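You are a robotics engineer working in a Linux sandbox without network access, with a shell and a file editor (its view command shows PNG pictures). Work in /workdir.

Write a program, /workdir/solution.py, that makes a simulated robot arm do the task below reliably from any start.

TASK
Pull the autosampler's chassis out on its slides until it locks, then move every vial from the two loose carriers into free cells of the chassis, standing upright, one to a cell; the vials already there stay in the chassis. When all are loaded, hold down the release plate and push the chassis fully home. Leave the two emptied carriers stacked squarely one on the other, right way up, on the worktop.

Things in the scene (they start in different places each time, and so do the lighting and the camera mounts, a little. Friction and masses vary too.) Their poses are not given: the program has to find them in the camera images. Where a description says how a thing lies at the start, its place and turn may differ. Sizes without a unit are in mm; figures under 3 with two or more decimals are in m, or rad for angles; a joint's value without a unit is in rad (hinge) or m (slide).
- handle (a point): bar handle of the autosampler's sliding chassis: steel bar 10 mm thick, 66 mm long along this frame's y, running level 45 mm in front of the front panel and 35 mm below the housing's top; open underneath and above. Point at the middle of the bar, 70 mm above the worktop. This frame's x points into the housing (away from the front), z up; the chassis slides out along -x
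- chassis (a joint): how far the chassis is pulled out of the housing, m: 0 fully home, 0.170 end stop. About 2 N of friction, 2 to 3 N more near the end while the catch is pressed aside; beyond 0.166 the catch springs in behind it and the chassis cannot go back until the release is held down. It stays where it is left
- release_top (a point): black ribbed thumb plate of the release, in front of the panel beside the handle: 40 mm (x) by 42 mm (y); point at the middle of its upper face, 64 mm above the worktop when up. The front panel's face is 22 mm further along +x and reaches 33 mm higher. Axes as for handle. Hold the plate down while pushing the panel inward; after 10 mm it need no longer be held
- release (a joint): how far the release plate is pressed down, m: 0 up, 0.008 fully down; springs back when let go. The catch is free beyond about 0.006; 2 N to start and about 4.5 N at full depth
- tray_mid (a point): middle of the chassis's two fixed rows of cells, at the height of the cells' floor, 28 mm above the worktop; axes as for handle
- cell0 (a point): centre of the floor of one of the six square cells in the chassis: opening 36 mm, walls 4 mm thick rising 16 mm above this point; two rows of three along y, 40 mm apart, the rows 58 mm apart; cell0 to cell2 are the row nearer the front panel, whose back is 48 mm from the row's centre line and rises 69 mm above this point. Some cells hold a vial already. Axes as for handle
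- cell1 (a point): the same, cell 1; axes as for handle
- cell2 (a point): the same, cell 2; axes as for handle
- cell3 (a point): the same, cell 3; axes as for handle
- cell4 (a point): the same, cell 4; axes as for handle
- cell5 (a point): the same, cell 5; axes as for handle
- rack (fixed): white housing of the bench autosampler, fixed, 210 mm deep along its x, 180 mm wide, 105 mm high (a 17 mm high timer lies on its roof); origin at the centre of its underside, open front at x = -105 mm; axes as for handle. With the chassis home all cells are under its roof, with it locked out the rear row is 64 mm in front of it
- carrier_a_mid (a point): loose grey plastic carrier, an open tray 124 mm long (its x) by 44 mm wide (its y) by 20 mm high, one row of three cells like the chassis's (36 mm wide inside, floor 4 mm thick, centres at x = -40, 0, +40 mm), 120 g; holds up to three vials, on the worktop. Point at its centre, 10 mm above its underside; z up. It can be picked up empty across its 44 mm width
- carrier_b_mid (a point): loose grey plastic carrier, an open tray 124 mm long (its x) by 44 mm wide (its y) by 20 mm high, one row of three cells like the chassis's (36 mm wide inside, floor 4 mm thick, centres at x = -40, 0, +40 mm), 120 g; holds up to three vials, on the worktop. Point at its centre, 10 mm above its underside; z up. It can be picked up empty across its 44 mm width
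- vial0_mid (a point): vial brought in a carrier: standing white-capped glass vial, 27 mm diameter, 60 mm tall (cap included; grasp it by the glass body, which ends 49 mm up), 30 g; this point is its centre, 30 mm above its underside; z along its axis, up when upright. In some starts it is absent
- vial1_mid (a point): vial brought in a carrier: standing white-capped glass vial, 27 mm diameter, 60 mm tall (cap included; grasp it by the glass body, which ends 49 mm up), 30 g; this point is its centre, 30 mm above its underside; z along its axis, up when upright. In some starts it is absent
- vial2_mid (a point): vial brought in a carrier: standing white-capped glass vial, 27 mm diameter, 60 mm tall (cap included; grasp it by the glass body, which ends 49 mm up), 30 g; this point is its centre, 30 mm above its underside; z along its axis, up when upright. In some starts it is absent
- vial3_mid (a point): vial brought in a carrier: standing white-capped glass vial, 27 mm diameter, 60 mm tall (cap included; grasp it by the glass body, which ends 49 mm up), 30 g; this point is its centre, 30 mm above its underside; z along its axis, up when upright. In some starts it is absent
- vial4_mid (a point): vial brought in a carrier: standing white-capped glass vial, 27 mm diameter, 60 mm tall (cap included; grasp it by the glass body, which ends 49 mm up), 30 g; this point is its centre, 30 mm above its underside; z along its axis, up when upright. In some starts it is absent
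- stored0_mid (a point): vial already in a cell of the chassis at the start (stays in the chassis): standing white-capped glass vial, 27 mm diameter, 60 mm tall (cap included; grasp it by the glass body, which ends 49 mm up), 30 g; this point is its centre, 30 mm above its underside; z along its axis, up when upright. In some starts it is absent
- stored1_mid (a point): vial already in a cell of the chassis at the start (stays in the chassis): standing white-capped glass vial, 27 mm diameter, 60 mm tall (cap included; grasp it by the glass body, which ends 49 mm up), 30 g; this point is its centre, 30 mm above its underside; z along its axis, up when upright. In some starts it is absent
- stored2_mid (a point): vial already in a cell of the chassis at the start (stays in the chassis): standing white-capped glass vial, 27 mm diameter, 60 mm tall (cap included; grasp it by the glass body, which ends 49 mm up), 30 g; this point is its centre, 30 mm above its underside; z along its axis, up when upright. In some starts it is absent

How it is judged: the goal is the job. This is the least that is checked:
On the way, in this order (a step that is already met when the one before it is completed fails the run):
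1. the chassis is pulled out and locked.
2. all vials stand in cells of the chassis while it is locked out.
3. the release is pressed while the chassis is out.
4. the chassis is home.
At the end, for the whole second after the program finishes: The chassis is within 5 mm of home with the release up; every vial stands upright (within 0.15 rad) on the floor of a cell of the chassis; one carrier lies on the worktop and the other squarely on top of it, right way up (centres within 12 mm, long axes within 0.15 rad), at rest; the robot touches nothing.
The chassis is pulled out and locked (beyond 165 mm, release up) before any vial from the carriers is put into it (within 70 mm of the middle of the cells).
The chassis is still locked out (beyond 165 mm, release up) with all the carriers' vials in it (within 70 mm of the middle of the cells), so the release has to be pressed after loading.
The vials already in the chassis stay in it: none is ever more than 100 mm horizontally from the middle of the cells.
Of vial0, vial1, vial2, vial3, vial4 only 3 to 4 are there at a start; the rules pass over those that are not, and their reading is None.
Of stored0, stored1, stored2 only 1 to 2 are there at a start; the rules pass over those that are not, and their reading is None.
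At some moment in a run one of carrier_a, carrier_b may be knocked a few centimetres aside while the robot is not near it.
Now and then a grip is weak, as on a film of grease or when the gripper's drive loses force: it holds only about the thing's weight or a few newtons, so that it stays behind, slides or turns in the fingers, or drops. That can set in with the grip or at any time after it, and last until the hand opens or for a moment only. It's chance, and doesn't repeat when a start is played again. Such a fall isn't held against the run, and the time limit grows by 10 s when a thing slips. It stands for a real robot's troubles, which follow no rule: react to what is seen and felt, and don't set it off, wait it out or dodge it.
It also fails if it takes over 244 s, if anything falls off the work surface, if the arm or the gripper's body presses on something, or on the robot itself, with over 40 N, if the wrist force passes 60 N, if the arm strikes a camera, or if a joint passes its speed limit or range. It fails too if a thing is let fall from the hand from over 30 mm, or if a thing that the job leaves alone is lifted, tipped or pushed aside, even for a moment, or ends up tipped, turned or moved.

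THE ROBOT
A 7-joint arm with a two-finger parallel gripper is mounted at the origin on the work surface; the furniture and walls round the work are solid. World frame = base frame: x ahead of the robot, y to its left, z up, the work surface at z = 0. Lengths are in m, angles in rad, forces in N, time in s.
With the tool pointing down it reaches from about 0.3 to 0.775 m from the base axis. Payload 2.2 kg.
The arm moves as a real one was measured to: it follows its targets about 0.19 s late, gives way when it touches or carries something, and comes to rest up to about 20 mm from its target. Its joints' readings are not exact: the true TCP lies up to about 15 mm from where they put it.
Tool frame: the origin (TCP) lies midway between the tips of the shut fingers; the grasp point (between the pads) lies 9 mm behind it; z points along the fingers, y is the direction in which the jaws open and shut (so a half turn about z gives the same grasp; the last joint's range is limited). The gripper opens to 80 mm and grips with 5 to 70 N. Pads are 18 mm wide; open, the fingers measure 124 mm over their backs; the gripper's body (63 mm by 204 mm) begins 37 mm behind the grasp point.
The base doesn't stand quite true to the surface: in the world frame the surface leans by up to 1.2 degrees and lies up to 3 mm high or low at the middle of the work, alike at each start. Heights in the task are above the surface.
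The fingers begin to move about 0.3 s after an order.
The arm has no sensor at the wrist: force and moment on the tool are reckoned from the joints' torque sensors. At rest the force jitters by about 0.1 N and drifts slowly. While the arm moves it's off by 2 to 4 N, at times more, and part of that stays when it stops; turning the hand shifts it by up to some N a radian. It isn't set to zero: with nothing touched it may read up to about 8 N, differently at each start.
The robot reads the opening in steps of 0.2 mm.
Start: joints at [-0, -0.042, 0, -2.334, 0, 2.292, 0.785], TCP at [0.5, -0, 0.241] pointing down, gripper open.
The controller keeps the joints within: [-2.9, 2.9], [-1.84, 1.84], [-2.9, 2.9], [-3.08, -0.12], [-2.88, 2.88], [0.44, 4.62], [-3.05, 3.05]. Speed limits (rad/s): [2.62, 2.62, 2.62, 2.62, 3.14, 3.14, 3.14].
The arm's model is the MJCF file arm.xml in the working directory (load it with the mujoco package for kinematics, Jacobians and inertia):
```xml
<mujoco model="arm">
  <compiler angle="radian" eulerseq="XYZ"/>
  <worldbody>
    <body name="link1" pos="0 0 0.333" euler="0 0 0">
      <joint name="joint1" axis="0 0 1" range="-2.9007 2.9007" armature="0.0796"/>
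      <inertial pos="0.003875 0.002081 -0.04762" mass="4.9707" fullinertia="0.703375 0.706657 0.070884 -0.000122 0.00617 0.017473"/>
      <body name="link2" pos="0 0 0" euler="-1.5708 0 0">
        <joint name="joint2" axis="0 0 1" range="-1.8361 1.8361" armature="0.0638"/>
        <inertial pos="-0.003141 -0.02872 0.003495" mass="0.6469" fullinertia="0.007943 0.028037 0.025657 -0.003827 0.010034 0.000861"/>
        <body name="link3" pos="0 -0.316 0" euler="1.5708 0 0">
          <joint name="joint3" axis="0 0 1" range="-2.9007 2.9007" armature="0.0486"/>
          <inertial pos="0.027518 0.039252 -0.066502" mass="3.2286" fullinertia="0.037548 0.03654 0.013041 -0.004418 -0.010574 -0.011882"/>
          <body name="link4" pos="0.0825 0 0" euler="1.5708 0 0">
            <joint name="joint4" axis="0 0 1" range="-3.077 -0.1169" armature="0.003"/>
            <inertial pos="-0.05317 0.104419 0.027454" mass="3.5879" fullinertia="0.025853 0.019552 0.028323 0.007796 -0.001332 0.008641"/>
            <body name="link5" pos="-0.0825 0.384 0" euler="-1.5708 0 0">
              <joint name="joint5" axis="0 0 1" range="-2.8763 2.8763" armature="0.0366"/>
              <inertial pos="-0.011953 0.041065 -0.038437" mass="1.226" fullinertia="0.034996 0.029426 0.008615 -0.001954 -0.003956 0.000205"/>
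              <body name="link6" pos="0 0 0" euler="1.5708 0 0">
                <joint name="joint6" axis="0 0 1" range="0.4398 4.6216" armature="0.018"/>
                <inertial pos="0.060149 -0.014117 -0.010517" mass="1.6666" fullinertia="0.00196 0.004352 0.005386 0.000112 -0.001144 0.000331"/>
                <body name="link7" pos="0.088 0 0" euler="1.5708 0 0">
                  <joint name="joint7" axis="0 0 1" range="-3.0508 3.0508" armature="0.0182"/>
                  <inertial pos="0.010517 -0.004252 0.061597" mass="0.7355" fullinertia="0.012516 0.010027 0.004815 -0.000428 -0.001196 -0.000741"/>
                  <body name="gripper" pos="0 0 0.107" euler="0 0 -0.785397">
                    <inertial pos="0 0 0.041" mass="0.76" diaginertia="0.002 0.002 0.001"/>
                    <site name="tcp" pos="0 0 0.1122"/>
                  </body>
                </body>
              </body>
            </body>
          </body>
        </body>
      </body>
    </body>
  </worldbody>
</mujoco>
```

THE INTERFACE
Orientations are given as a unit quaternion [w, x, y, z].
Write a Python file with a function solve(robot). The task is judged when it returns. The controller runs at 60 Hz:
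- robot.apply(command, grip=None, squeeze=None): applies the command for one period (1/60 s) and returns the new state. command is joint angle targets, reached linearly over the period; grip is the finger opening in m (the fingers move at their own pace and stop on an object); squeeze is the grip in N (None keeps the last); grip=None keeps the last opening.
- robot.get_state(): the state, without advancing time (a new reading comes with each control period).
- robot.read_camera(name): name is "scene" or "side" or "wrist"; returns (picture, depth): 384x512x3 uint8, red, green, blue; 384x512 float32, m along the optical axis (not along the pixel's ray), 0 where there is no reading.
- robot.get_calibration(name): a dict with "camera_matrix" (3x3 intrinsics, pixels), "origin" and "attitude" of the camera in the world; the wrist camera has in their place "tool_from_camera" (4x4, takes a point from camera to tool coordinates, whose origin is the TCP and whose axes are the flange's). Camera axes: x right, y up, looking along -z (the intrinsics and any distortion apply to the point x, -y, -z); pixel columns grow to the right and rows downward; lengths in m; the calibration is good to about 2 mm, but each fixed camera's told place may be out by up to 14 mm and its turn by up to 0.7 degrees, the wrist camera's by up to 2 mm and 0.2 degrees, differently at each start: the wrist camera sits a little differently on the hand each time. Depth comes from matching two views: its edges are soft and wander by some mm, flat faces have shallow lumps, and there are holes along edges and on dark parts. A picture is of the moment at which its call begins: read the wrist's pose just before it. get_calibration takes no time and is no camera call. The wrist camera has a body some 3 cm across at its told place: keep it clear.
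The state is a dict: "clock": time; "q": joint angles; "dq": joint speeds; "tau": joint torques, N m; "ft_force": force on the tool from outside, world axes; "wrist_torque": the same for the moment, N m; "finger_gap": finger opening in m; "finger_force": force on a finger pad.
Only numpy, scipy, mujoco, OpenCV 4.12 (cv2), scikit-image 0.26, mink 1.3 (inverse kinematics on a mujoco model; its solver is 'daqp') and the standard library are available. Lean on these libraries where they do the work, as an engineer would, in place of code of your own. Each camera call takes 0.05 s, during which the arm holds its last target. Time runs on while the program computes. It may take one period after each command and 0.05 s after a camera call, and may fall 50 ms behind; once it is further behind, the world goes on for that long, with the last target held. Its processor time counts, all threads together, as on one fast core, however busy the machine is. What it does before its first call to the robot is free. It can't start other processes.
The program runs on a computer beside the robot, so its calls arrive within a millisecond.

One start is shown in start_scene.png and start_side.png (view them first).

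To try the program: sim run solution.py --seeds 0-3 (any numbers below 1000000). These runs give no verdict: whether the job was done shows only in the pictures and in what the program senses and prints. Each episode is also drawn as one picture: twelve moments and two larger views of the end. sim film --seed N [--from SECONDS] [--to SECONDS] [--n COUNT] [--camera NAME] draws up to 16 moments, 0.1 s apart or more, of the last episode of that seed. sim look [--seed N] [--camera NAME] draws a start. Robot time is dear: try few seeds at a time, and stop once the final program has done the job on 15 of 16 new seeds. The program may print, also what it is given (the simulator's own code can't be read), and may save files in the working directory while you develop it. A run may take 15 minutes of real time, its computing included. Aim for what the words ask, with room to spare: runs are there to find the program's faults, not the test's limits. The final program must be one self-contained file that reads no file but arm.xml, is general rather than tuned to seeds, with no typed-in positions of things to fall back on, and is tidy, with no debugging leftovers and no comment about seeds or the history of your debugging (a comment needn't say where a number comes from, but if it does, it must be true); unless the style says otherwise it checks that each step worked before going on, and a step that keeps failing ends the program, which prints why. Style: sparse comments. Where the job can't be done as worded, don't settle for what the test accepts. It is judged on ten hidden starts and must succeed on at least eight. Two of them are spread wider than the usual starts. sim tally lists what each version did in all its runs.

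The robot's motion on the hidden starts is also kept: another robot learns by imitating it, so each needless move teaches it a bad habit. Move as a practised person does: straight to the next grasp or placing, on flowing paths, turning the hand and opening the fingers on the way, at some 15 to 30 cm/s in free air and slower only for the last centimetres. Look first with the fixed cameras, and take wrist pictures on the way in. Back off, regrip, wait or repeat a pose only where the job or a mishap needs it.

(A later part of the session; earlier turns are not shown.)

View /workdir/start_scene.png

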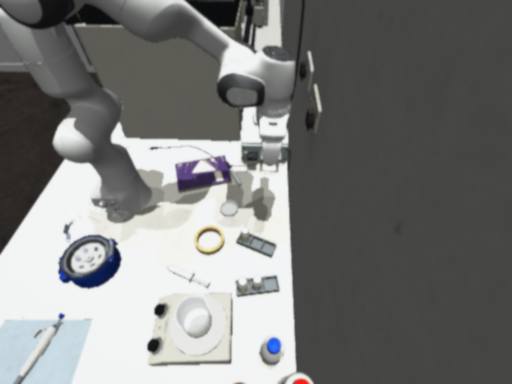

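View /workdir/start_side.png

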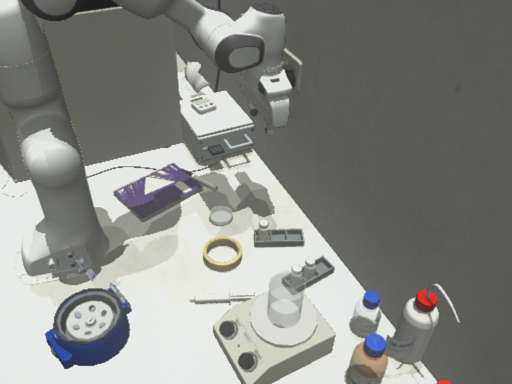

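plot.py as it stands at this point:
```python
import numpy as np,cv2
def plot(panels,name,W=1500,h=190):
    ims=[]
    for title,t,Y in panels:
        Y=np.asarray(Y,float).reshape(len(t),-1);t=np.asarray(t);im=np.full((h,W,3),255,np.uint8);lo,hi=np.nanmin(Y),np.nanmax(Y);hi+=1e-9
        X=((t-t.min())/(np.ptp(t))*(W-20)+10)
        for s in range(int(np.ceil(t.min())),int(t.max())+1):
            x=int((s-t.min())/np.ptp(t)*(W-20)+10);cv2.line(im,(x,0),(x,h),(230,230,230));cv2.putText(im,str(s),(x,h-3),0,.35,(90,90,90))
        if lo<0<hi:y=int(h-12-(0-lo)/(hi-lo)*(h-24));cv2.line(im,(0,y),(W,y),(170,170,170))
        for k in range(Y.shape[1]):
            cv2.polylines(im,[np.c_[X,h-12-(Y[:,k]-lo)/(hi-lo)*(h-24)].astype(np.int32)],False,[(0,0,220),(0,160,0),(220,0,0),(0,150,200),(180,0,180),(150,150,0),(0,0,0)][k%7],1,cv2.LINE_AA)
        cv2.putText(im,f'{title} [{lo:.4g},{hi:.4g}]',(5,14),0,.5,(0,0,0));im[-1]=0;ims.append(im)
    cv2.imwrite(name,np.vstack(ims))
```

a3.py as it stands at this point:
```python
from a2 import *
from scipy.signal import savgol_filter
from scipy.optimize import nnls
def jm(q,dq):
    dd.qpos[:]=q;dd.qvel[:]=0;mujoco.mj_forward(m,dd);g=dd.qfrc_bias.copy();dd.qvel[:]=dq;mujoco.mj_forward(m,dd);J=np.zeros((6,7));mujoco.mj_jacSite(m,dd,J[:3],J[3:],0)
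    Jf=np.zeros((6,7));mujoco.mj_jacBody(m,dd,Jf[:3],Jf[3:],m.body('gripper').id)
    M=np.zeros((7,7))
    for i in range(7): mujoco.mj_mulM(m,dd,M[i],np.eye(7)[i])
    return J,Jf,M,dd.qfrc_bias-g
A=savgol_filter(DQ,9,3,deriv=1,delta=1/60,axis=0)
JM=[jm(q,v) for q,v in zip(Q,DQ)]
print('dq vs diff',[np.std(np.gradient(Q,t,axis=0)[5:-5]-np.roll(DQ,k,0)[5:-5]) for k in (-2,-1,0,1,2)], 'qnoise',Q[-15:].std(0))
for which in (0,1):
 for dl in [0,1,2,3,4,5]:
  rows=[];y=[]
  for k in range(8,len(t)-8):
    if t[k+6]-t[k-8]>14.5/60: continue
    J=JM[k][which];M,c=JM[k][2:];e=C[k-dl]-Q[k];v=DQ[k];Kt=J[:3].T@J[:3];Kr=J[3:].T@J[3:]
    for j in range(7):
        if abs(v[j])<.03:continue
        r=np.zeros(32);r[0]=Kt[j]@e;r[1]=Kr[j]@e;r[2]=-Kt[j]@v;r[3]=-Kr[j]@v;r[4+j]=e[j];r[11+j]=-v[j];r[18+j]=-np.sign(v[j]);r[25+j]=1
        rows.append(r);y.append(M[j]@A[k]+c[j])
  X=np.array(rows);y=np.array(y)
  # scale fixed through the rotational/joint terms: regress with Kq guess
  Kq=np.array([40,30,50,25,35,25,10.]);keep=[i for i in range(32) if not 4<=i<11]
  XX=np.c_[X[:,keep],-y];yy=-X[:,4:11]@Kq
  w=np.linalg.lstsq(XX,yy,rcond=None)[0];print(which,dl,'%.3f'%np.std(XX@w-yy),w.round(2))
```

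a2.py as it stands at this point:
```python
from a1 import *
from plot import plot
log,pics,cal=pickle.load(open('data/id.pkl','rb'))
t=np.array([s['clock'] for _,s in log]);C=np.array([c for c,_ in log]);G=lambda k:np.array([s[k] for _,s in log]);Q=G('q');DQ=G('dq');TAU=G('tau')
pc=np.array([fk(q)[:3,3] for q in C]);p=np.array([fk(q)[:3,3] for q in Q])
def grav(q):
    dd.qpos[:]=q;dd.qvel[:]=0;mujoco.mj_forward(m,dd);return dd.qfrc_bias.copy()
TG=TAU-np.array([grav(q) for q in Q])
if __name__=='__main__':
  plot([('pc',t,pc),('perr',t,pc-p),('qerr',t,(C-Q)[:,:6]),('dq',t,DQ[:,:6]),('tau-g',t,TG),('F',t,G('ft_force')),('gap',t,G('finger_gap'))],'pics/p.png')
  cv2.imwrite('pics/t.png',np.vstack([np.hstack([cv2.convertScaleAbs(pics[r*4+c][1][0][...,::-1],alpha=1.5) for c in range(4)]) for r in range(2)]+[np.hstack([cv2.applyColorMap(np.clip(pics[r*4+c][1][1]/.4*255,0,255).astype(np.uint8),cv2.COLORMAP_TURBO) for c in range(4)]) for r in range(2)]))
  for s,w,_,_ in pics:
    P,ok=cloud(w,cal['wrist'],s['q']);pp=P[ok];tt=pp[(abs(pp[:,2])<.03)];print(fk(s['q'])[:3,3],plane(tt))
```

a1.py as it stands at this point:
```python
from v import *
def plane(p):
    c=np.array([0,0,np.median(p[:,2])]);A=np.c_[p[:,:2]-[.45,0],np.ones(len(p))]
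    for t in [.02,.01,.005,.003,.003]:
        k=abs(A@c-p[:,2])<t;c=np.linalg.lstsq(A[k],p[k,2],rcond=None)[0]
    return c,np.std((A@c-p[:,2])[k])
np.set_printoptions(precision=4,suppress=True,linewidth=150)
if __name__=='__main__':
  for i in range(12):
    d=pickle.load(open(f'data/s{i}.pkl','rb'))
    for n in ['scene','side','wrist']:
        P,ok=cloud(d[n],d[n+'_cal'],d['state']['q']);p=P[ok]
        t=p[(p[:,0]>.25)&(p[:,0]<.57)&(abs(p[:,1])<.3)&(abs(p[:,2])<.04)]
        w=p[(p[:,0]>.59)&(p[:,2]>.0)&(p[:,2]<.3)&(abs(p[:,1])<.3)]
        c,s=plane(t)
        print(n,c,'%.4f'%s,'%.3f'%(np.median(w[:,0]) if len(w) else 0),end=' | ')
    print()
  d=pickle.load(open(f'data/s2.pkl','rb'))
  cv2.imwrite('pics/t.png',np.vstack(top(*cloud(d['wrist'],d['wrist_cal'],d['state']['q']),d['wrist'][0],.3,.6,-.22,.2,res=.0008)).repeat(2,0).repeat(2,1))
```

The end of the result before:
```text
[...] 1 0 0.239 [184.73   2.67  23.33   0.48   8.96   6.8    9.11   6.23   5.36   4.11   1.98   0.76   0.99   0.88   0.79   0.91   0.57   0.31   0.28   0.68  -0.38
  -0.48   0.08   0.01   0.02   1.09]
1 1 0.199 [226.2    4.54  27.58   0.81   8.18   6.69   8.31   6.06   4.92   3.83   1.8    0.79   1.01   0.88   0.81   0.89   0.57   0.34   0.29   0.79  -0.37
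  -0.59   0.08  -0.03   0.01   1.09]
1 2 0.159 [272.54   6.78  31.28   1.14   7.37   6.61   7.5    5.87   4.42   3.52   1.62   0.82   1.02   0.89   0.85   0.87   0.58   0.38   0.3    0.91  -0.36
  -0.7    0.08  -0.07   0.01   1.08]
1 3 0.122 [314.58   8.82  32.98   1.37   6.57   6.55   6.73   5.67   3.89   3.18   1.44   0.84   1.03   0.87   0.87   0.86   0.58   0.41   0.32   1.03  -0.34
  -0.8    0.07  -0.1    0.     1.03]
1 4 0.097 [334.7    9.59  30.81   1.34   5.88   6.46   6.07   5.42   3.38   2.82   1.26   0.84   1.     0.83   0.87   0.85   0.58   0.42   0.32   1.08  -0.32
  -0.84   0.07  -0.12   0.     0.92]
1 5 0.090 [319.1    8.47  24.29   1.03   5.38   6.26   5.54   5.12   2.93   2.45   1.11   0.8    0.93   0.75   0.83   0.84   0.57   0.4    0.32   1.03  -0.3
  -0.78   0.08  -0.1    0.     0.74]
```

```bash
cd /workdir; cat > a4.py <<'E'
exec(open('a3.py').read().split("print('dq vs")[0])
from scipy.optimize import least_squares
# commands on the true clock
tt=np.arange(round(t[-1]*60)+1)/60;idx=np.clip(np.searchsorted(t,tt+1e-6)-1,0,None);CC=C[idx]
Kq=np.array([40,30,50,25,35,25,10.])
Jf=np.array([j[1] for j in JM]);KT=np.einsum('nki,nkj->nij',Jf[:,:3],Jf[:,:3]);KR=np.einsum('nki,nkj->nij',Jf[:,3:],Jf[:,3:])
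Y=np.array([j[2]@a+j[3] for j,a in zip(JM,A)])
good=np.zeros(len(t),bool);good[8:-8]=(t[14:-2]-t[2:-14])<12.5/60
mask=(abs(DQ)>.02)&good[:,None]
from scipy.signal import lfilter
def res(x,fix):
    dl,tau=x[:2];kx,kr,dx,dr=x[2:6] if not fix else (400,15,37,2)
    a=np.exp(-1/60/max(tau,1e-4));F=lfilter([1-a],[1,-a],CC-CC[0],axis=0)+CC[0]
    c=np.stack([np.interp(t-dl,tt,F[:,j]) for j in range(7)],1)
    K=kx*KT+kr*KR+np.diag(Kq);D=dx*KT+dr*KR+np.diag(x[6:13])
    r=np.einsum('nij,nj->ni',K,c-Q)-np.einsum('nij,nj->ni',D,DQ)-x[13:20]*np.sign(DQ)+x[20:27]-Y*x[27]
    return r[mask]
for fix in (0,1):
    o=least_squares(res,np.r_[.05,.02,400,15,37,2,4,6,5,5,3,2,1,np.ones(7)*.7,np.zeros(7),1],args=(fix,),loss='soft_l1',f_scale=.1);print(o.fun.std(),o.x.round(3))
r=np.zeros_like(Q);r[mask]=o.fun
plot([('r%d'%j,t,np.c_[r[:,j],DQ[:,j]]) for j in range(7)],'pics/p.png')
E
python a4.py
```

View /workdir/pics/p.png

```text
0.08837132840877067 [  0.04    0.052 329.358  11.176  22.666   1.298   5.008   6.059   5.324   4.888   2.505   2.127   0.953   0.818   0.94    0.727   0.823   0.833
   0.617   0.465   0.332   1.067  -0.291  -0.827   0.076  -0.119   0.005   0.795]
0.11077349484133524 [  0.042   0.034 398.444  12.578  35.956  -1.221   4.565   6.379   5.191   5.211   2.805   2.503   1.108   0.937   1.07    0.833   0.916   0.84
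   0.663   0.529   0.337   1.272  -0.285  -1.008   0.077  -0.182   0.005   1.025]
```

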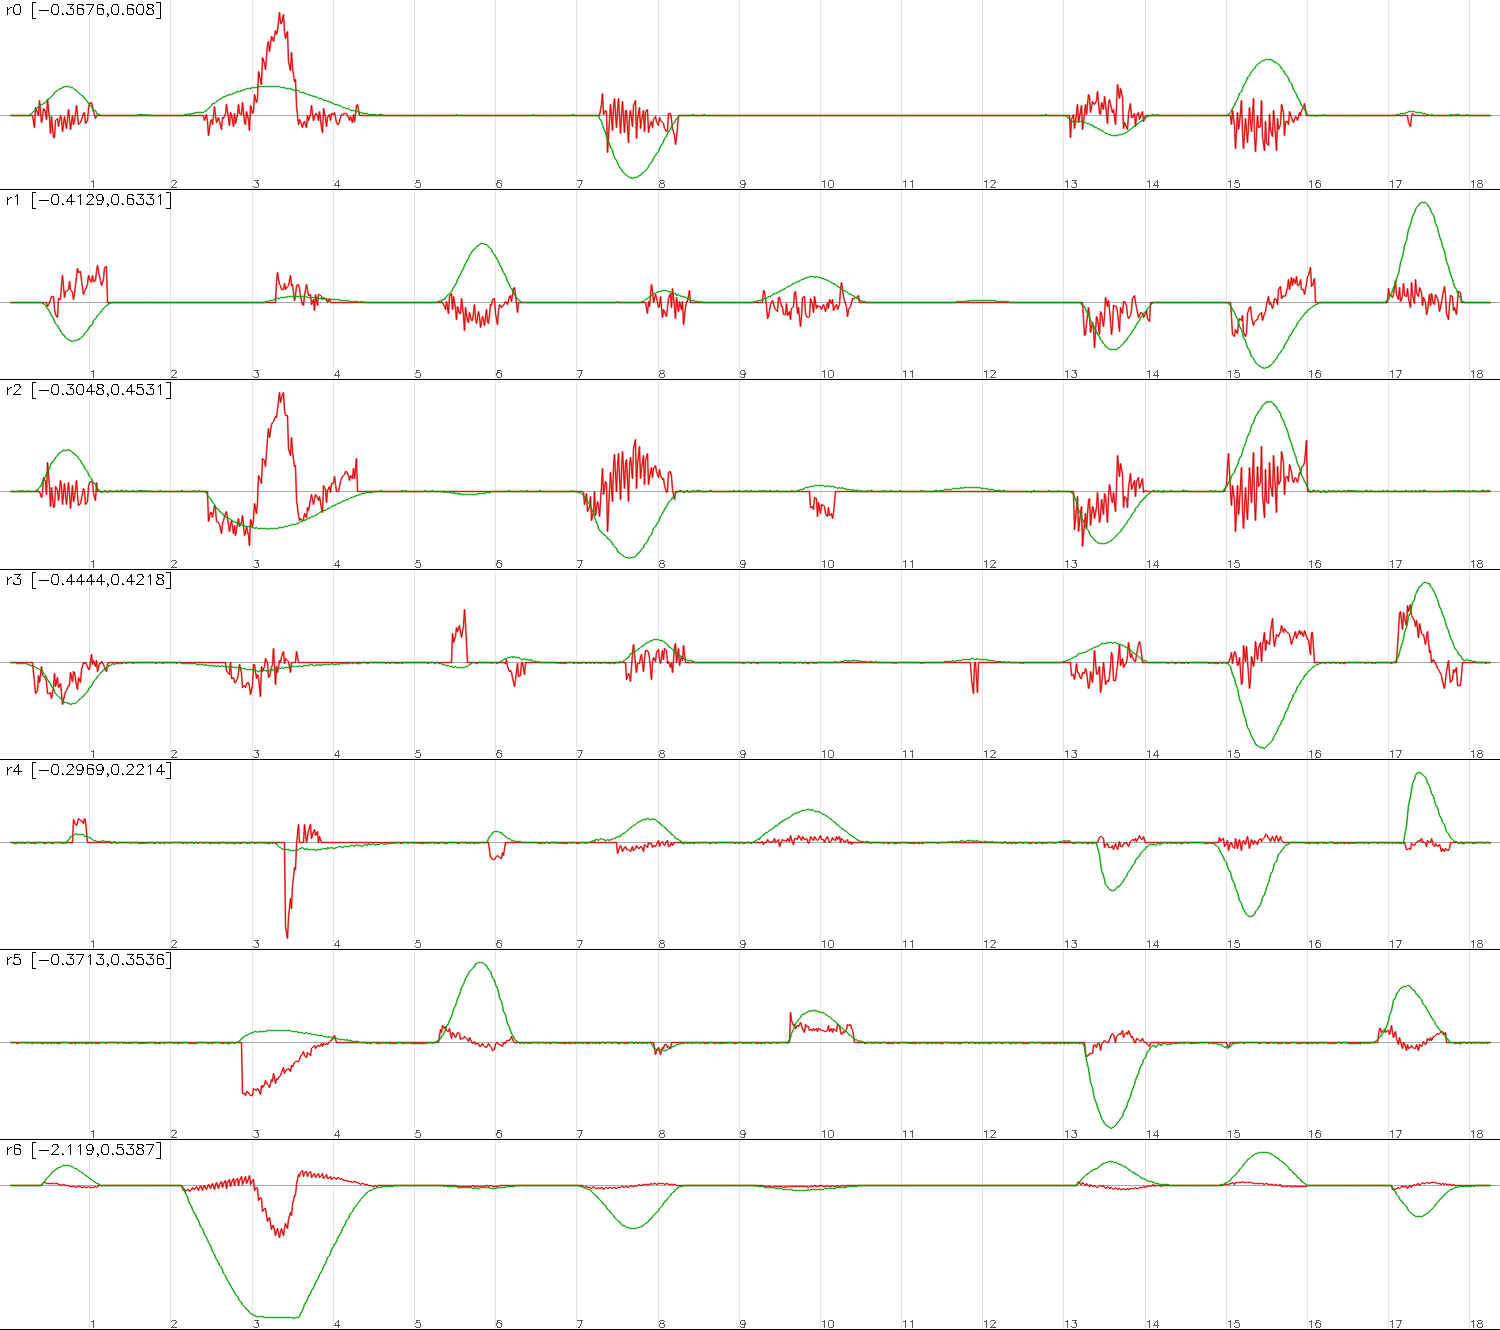

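```bash
cd /workdir; sed -i 's/^mask=.*/good\&=~((t>2.8)\&(t<3.8));mask=(abs(DQ)>.02)\&good[:,None]/' a4.py; python a4.py; cat > a5.py <<'E'
from a1 import *
log,pics,cal=pickle.load(open('data/id.pkl','rb'))
def tool(img,c):
    P,ok=cloud(img,c,np.zeros(7));T=np.linalg.inv(fk(np.zeros(7)));P=P@T[:3,:3].T+T[:3,3]
    z=img[1];rng=cv2.dilate(z,np.ones((3,3)))-cv2.erode(np.where(z>0,z,9).astype(np.float32),np.ones((3,3)))
    return P[ok&(z<.14)&(rng<.003)]
def draw(p,a,b,c,lo,hi):
    im=np.zeros((300,900,3),np.uint8)
    for k in range(-7,8):cv2.line(im,(450+k*60,0),(450+k*60,300),(70,70,70));cv2.line(im,(0,180+k*60),(900,180+k*60),(70,70,70))
    cv2.line(im,(450,0),(450,300),(255,255,255));cv2.line(im,(0,180),(900,180),(255,255,255))
    col=cv2.applyColorMap(np.clip((p[:,c]-lo)/(hi-lo)*255,0,255).astype(np.uint8)[:,None],cv2.COLORMAP_TURBO)[:,0]
    u=(450+p[:,a]*6000).astype(int).clip(0,899);v=(180+p[:,b]*6000).astype(int).clip(0,299);im[v,u]=col;return im
if __name__=='__main__':
  cv2.imwrite('pics/t.png',np.vstack([np.hstack([draw(p,1,2,0,0,.02),draw(p,0,2,1,-.05,.05)]) for p in [tool(pics[k][1],cal['wrist']) for k in (0,1,2,7)]]))
  for i in range(12):
    d=pickle.load(open(f'data/s{i}.pkl','rb'));p=tool(d['wrist'],d['wrist_cal']);o=[]
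    for sg in (1,-1):
        f=p[p[:,1]*sg>0];mid=f[(f[:,2]>-.014)&(f[:,2]<-.004)]
        o+=[np.percentile(abs(mid[:,1]),3),np.median(mid[(abs(mid[:,1])>.043)&(abs(mid[:,1])<.05),0]),np.percentile(f[:,2],99)]
    print(np.array(o)*1000)
  for i in (0,3,8):
    d=pickle.load(open(f'data/s{i}.pkl','rb'))
    ims=[]
    for n in ('scene','side'):
        P,ok=cloud(d[n],d[n+'_cal']);p=P[ok];p=p[(p[:,0]>.56)&(p[:,2]>-.05)&(p[:,2]<.6)&(abs(p[:,1])<.6)]
        im=np.zeros((330,600,3),np.uint8);p=p[np.argsort(-p[:,0])];im[((.6-p[:,2])*500).astype(int),((.6-p[:,1])*500).astype(int)]=cv2.applyColorMap(np.clip((.66-p[:,0])/.1*255,0,255).astype(np.uint8)[:,None],cv2.COLORMAP_TURBO)[:,0];ims.append(cv2.dilate(im,np.ones((2,2))))
  cv2.imwrite('pics/p.png',np.hstack(ims))
E
python a5.py
```

View /workdir/pics/t.png

View /workdir/pics/p.png

```text
0.05792791569328057 [  0.041   0.048 368.68   14.107  27.495   1.661   4.798   6.268   5.467   5.007   2.427   1.998   0.946   0.894   0.985   0.747   0.865   0.832
   0.689   0.524   0.351   1.187  -0.287  -0.942   0.074  -0.168   0.006   0.886]
0.07048862369225861 [  0.042   0.033 401.303  24.     32.977   3.85    4.655   6.452   5.423   5.324   2.872   2.348   1.077   0.944   1.062   0.827   0.9     0.834
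   0.704   0.54    0.351   1.275  -0.285  -1.021   0.073  -0.194   0.005   1.031]
[41.9775  7.4067 -6.5854 37.781   7.5907 -4.3087]
[39.8741  7.7923 -6.3721 39.6192  8.162  -4.1231]
[41.4892  6.6463 -5.4485 38.3529  7.1384 -2.9792]
[41.3924  8.7222 -6.4934 38.3679  8.8805 -4.2067]
[41.3126  8.4194 -3.6412 38.8829  8.44   -1.5819]
[41.7346  9.8901 -5.1967 37.9043  9.9436 -2.6691]
[41.9153  8.5938 -6.7747 37.6892  8.6137 -5.289 ]
[40.5211  8.754  -6.2696 38.9424  8.6137 -4.0849]
[40.6343  8.0178 -6.2619 39.285   8.046  -3.5047]
[42.0061  8.5658 -6.3296 37.6573  8.6561 -3.6238]
[40.0515  7.248  -5.0961 39.8139  7.2816 -2.6265]
[41.7069  6.6757 -4.9957 38.0436  6.8061 -2.8193]
```

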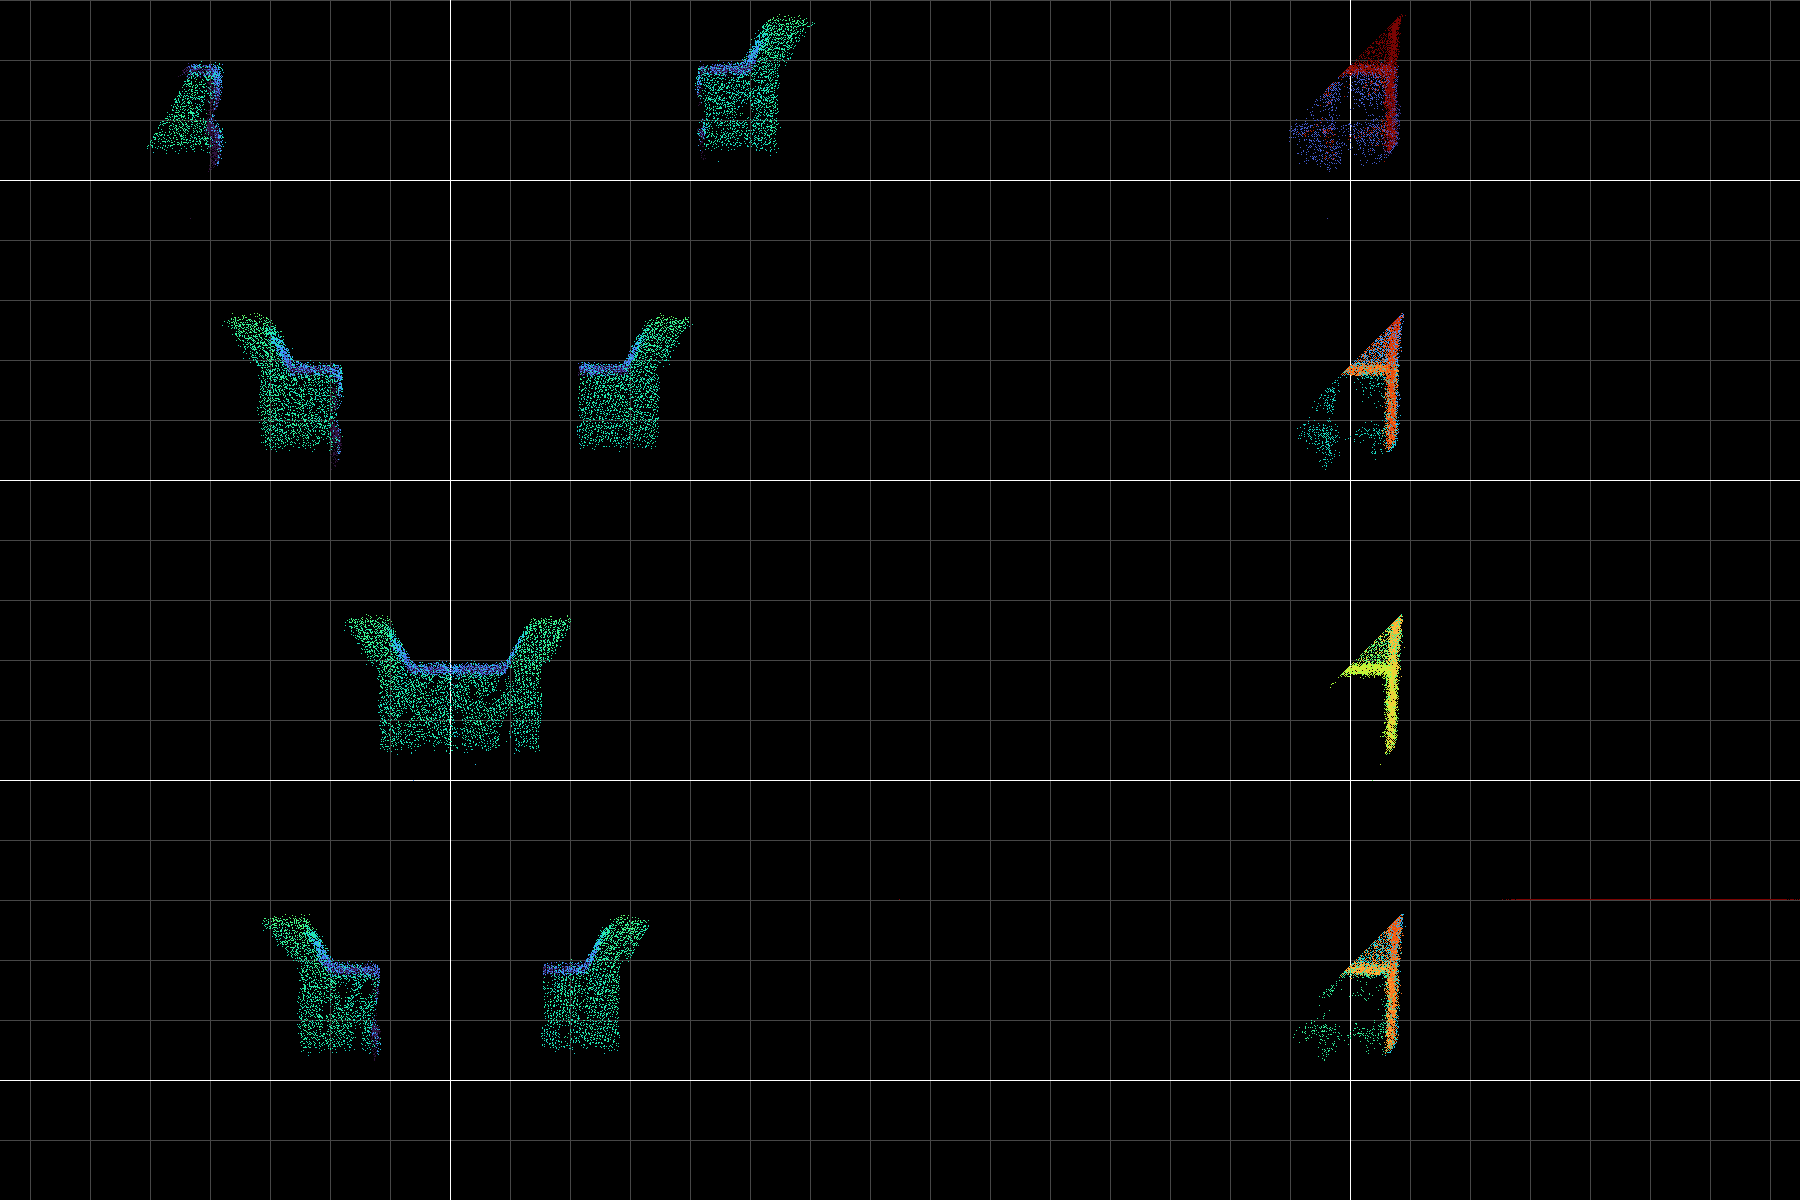

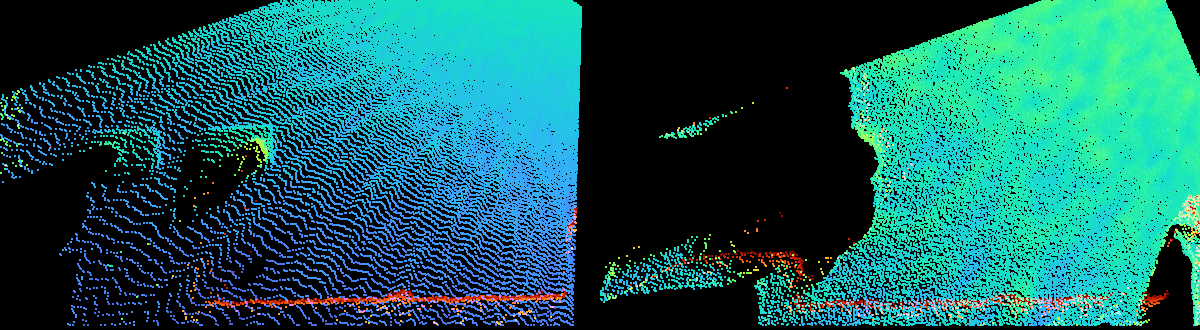

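```bash
cd /workdir; cat > p_head.py <<'E'
"""Load the vials from two carriers into the autosampler, shut it, and stack the carriers."""
import itertools
from dataclasses import dataclass, field

import cv2
import mink
import mujoco
import numpy as np
from scipy import ndimage
from scipy.optimize import least_squares
from scipy.spatial import cKDTree
from scipy.spatial.transform import Rotation

cv2.setNumThreads(0)


class Failure(Exception):
    pass


def frame(origin=(0, 0, 0), rotation=np.eye(3)):
    T = np.eye(4)
    T[:3, :3], T[:3, 3] = rotation, origin
    return T


def turn(axis, angle):
    return Rotation.from_euler(axis, angle).as_matrix()


def planar(x, y, yaw, z=0.0):
    c, s = np.cos(yaw), np.sin(yaw)
    return frame((x, y, z), [[c, -s, 0], [s, c, 0], [0, 0, 1]])


def out_of(T, points):
    return np.asarray(points) @ T[:3, :3].T + T[:3, 3]


def into(T, points):
    return (np.asarray(points) - T[:3, 3]) @ T[:3, :3]


def heading(T):
    return np.arctan2(T[1, 0], T[0, 0])


def wrap(angle, period=2 * np.pi):
    return (angle + period / 2) % period - period / 2


def norm(v):
    return np.linalg.norm(v, axis=-1)

E
cat > p_arm.py <<'E'

# ---------------------------------------------------------------- motion

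DT = 1 / 60
DOWN = np.diag([1.0, -1.0, -1.0])
PAD = 0.009


def hand_frame(pose):
    """Tool frame of a pose: grasp point (3), lean as a level rotation vector (2), yaw."""
    R = Rotation.from_rotvec([pose[3], pose[4], 0]).as_matrix() @ planar(0, 0, pose[5])[:3, :3] @ DOWN
    return frame(pose[:3] + PAD * R[:, 2], R)


def hand_pose(T, near_yaw):
    axis = np.cross([0, 0, 1], -T[:3, 2])
    lean = axis * np.arctan2(norm(axis), -T[2, 2]) / max(norm(axis), 1e-9)
    yaw = heading(Rotation.from_rotvec(-lean).as_matrix() @ T[:3, :3])
    return np.r_[T[:3, 3] - PAD * T[:3, 2], lean[:2], near_yaw + wrap(yaw - near_yaw)]


class Arm:
    """Follows a sum of overlapping minimum-jerk strokes, cancelling the servo's lag and friction."""

    LEAD = 0.075
    JOINT_SPRING = np.diag([40.0, 30, 50, 25, 35, 25, 10])
    JOINT_DAMPER = np.diag([4.6, 6.4, 5.4, 5.2, 2.7, 2.2, 1.0])
    FLANGE_SPRING = np.diag([400.0] * 3 + [15.0] * 3)
    FLANGE_DAMPER = np.diag([33.0] * 3 + [2.0] * 3)
    FRICTION = np.array([0.9, 1.0, 0.8, 0.87, 0.83, 0.69, 0.52])
    BIAS = np.array([-0.35, -1.2, 0.29, 0.95, -0.07, 0.17, 0.0])
    GAIN, INTEGRAL = 0.8, 2.5

    def __init__(self, robot):
        self.robot = robot
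        self.model = mujoco.MjModel.from_xml_path("arm.xml")
        self.data = mujoco.MjData(self.model)
        self.solver = mink.Configuration(self.model)
        self.reach = mink.FrameTask("tcp", "site", position_cost=1.0, orientation_cost=0.5)
        self.posture = mink.PostureTask(self.model, cost=[0, 0, 0.01, 0, 0, 0, 0])
        self.posture.set_target(np.zeros(7))
        self.limits = [mink.ConfigurationLimit(self.model, gain=0.3, min_distance_from_limits=0.1)]
        self.state = robot.get_state()
        self.q, self.dq = self.state["q"].copy(), np.zeros(7)
        self.trail = [(self.now - DT, self.q)]
        self.goal = hand_pose(self.tool(), 0.0)
        self.strokes = []
        self.trim = self.BIAS.copy()
        self.push = None
        self.opening, self.squeeze = 0.08, 20.0

    @property
    def now(self):
        return self.state["clock"] + self.LEAD

    @property
    def gap(self):
        return self.state["finger_gap"]

    def tool(self, q=None):
        self.data.qpos[:] = self.state["q"] if q is None else q
        mujoco.mj_kinematics(self.model, self.data)
        site = self.data.site("tcp")
        return frame(site.xpos, site.xmat.reshape(3, 3))

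    def pose(self):
        return hand_pose(self.tool(), self.reference(self.now)[5])

    def solve_ik(self, pose, q, steps):
        self.solver.update(q)
        self.reach.set_target(mink.SE3.from_matrix(hand_frame(pose)))
        for _ in range(steps):
            velocity = mink.solve_ik(self.solver, [self.reach, self.posture], DT, "daqp", 1e-3, limits=self.limits)
            self.solver.integrate_inplace(velocity, DT)
        return self.solver.q

    def reference(self, t):
        pose = self.goal.copy()
        for start, span, delta in self.strokes:
            u = min(max((t - start) / span, 0.0), 1.0)
            pose -= delta * (1 - u ** 3 * (10 - 15 * u + 6 * u * u))
        return pose

    def duration(self, delta, speed=0.24):
        return max(0.35 + norm(delta[:3]) / speed, 0.2 + norm(delta[3:5]) / 0.6, 0.1 + abs(delta[5]) / 1.0)

    def move(self, goal, span=None, start=None):
        """Add a stroke that ends at goal; returns the time at which it ends."""
        delta = goal - self.goal
        span = span or self.duration(delta)
        start = max(self.now, start or 0.0)
        self.strokes.append((start, span, delta))
        self.goal = np.array(goal, float)
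        return start + span

    def halt(self, pose=None):
        self.goal = self.reference(self.now) if pose is None else pose
        self.strokes = []

    def step(self, early=0.0):
        t = self.now + early
        self.strokes = [s for s in self.strokes if s[0] + s[1] > t]
        dt = max(t - self.trail[-1][0], DT)
        q = self.solve_ik(self.reference(t), self.q, 2)
        dq = (q - self.q) / dt
        ddq = np.clip((dq - self.dq) / dt, -6, 6)
        self.q, self.dq = q, dq
        self.trail = self.trail[-12:] + [(t, q)]
        times, path = zip(*self.trail)
        error = np.array([np.interp(self.state["clock"], times, j) for j in np.transpose(path)]) - self.state["q"]

        tip = self.tool(q)[:3, 3]
        mujoco.mj_comPos(self.model, self.data)
        mujoco.mj_makeM(self.model, self.data)
        J, at_tip, inertia = np.zeros((6, 7)), np.zeros((3, 7)), np.zeros(7)
        flange = self.model.body("gripper").id
        mujoco.mj_jacBody(self.model, self.data, J[:3], J[3:], flange)
        mujoco.mj_jac(self.model, self.data, at_tip, None, tip, flange)
        mujoco.mj_mulM(self.model, self.data, inertia, ddq)
        spring = self.JOINT_SPRING + J.T @ self.FLANGE_SPRING @ J
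        damper = self.JOINT_DAMPER + J.T @ self.FLANGE_DAMPER @ J
        torque = damper @ dq + inertia + 0.9 * self.FRICTION * np.tanh((dq + 3 * error) / 0.012)
        if self.push is None:
            self.trim += self.INTEGRAL * DT * np.clip(spring @ error, -0.5, 0.5)
            self.trim = np.clip(self.trim, self.BIAS - 2 * self.FRICTION, self.BIAS + 2 * self.FRICTION)
        else:
            torque += at_tip.T @ self.push
        command = q + self.GAIN * np.clip(error, -0.05, 0.05) + np.linalg.solve(spring, torque + self.trim)
        command = np.clip(command, *(self.model.jnt_range + [0.02, -0.02]).T)
        self.state = self.robot.apply(command, self.opening, self.squeeze)

    def run(self, until, stop=lambda: False):
        """Run to the given time; True if stop() ended it early."""
        while self.now < until:
            self.step()
            if stop():
                return True
        return False

    def photograph(self, name):
        self.step(early=1.5 * DT)
        tool, gap = self.tool(), self.gap
        picture = self.robot.read_camera(name)
        self.state = self.robot.get_state()
        return picture, tool, gap

E
cat > sur.py <<'E'
import numpy as np,mujoco,time,sys
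exec(open('p_head.py').read());exec(open('p_arm.py').read())
from plot import plot
class Sur:
    def __init__(s,fs=1,db=0):
        s.m=m=mujoco.MjModel.from_xml_path('arm.xml');m.opt.timestep=1/600;m.opt.gravity[:]=0;m.opt.noslip_iterations=3;m.dof_frictionloss[:]=Arm.FRICTION*fs;m.dof_solimp[:,:2]=.999;m.dof_solref[:,0]=.004
        s.d=mujoco.MjData(m);s.d.qpos[:]=[0,-.042,0,-2.334,0,2.292,.785];s.c=s.d.qpos.copy();s.h=[s.c.copy()]*25;s.f=s.c.copy();s.b=Arm.BIAS*(1+db)
    def get_state(s):return dict(clock=s.d.time,q=s.d.qpos.copy(),dq=s.d.qvel.copy(),finger_gap=.08)
    def apply(s,c,*a):
        for i in range(10):
            s.h.append(s.c+(c-s.c)*(i+1)/10);s.f+=(s.h.pop(0)-s.f)/600/.035
            mujoco.mj_step1(s.m,s.d);J=np.zeros((6,7));mujoco.mj_jacBody(s.m,s.d,J[:3],J[3:],8)
            s.d.qfrc_applied[:]=(Arm.JOINT_SPRING+J.T@Arm.FLANGE_SPRING@J)@(s.f-s.d.qpos)-(Arm.JOINT_DAMPER+J.T@Arm.FLANGE_DAMPER@J)@s.d.qvel-s.b+s.d.qfrc_bias
            mujoco.mj_step2(s.m,s.d)
        s.c=c.copy();return s.get_state()
    def read_camera(s,n):
        for i in range(3):s.apply(s.c)
def test(r):
    a=Arm(r);L=[];st=a.step
    def step(*x,**k):
        st(*x,**k);L.append((a.state['clock'],a.reference(a.state['clock']) if 0 else hand_pose(a.tool(a.trail[-1][1]),3),a.now,a.pose(),a.state['dq'],a.trim.copy(),a.trail[-1][0]))
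    a.step=step;P=np.pi
    a.run(a.move(np.array([.47,.05,.2,0,0,P]))-.3)
    for g in [[.5,-.15,.15,0,0,P],[.5,-.15,.10,0,0,P],None,[.5,-.15,.16,0,0,P],[.45,.03,.16,0,0,P-.3],[.452,.031,.11,0,0,P-.3],None,[.452,.031,.16,0,0,P-.3],[.42,-.22,.16,0,0,P-.3],[.42,-.22,.1,0,0,P-.3],None]:
        if g is None:a.run(a.now+1.2)
        else:
            a.run(a.move(np.array(g,float))-.3)
            if g[2]>.14:a.photograph('wrist')
    t=np.array([l[0] for l in L]);tr=np.array([l[6] for l in L]);ref=np.array([l[1] for l in L]);p=np.array([l[3] for l in L])
    e=np.stack([np.interp(t,tr,ref[:,j]) for j in range(6)],1)-p;e[:,5]=wrap(e[:,5])
    return [('p',t,p[:,:3]),('e',t,e[:,:3]*1000),('er',t,e[:,3:]),('dq',t,[l[4][:6] for l in L]),('trim',t,[l[5] for l in L])]
if __name__=='__main__':
    t0=time.time();o=test(Sur());print(time.time()-t0)
    plot(o+test(Sur(1.3,.4))[1:2]+test(Sur(.75,-.4))[1:2],'pics/p.png')
E
python sur.py
```

View /workdir/pics/p.png

```text
0.5390424728393555
```

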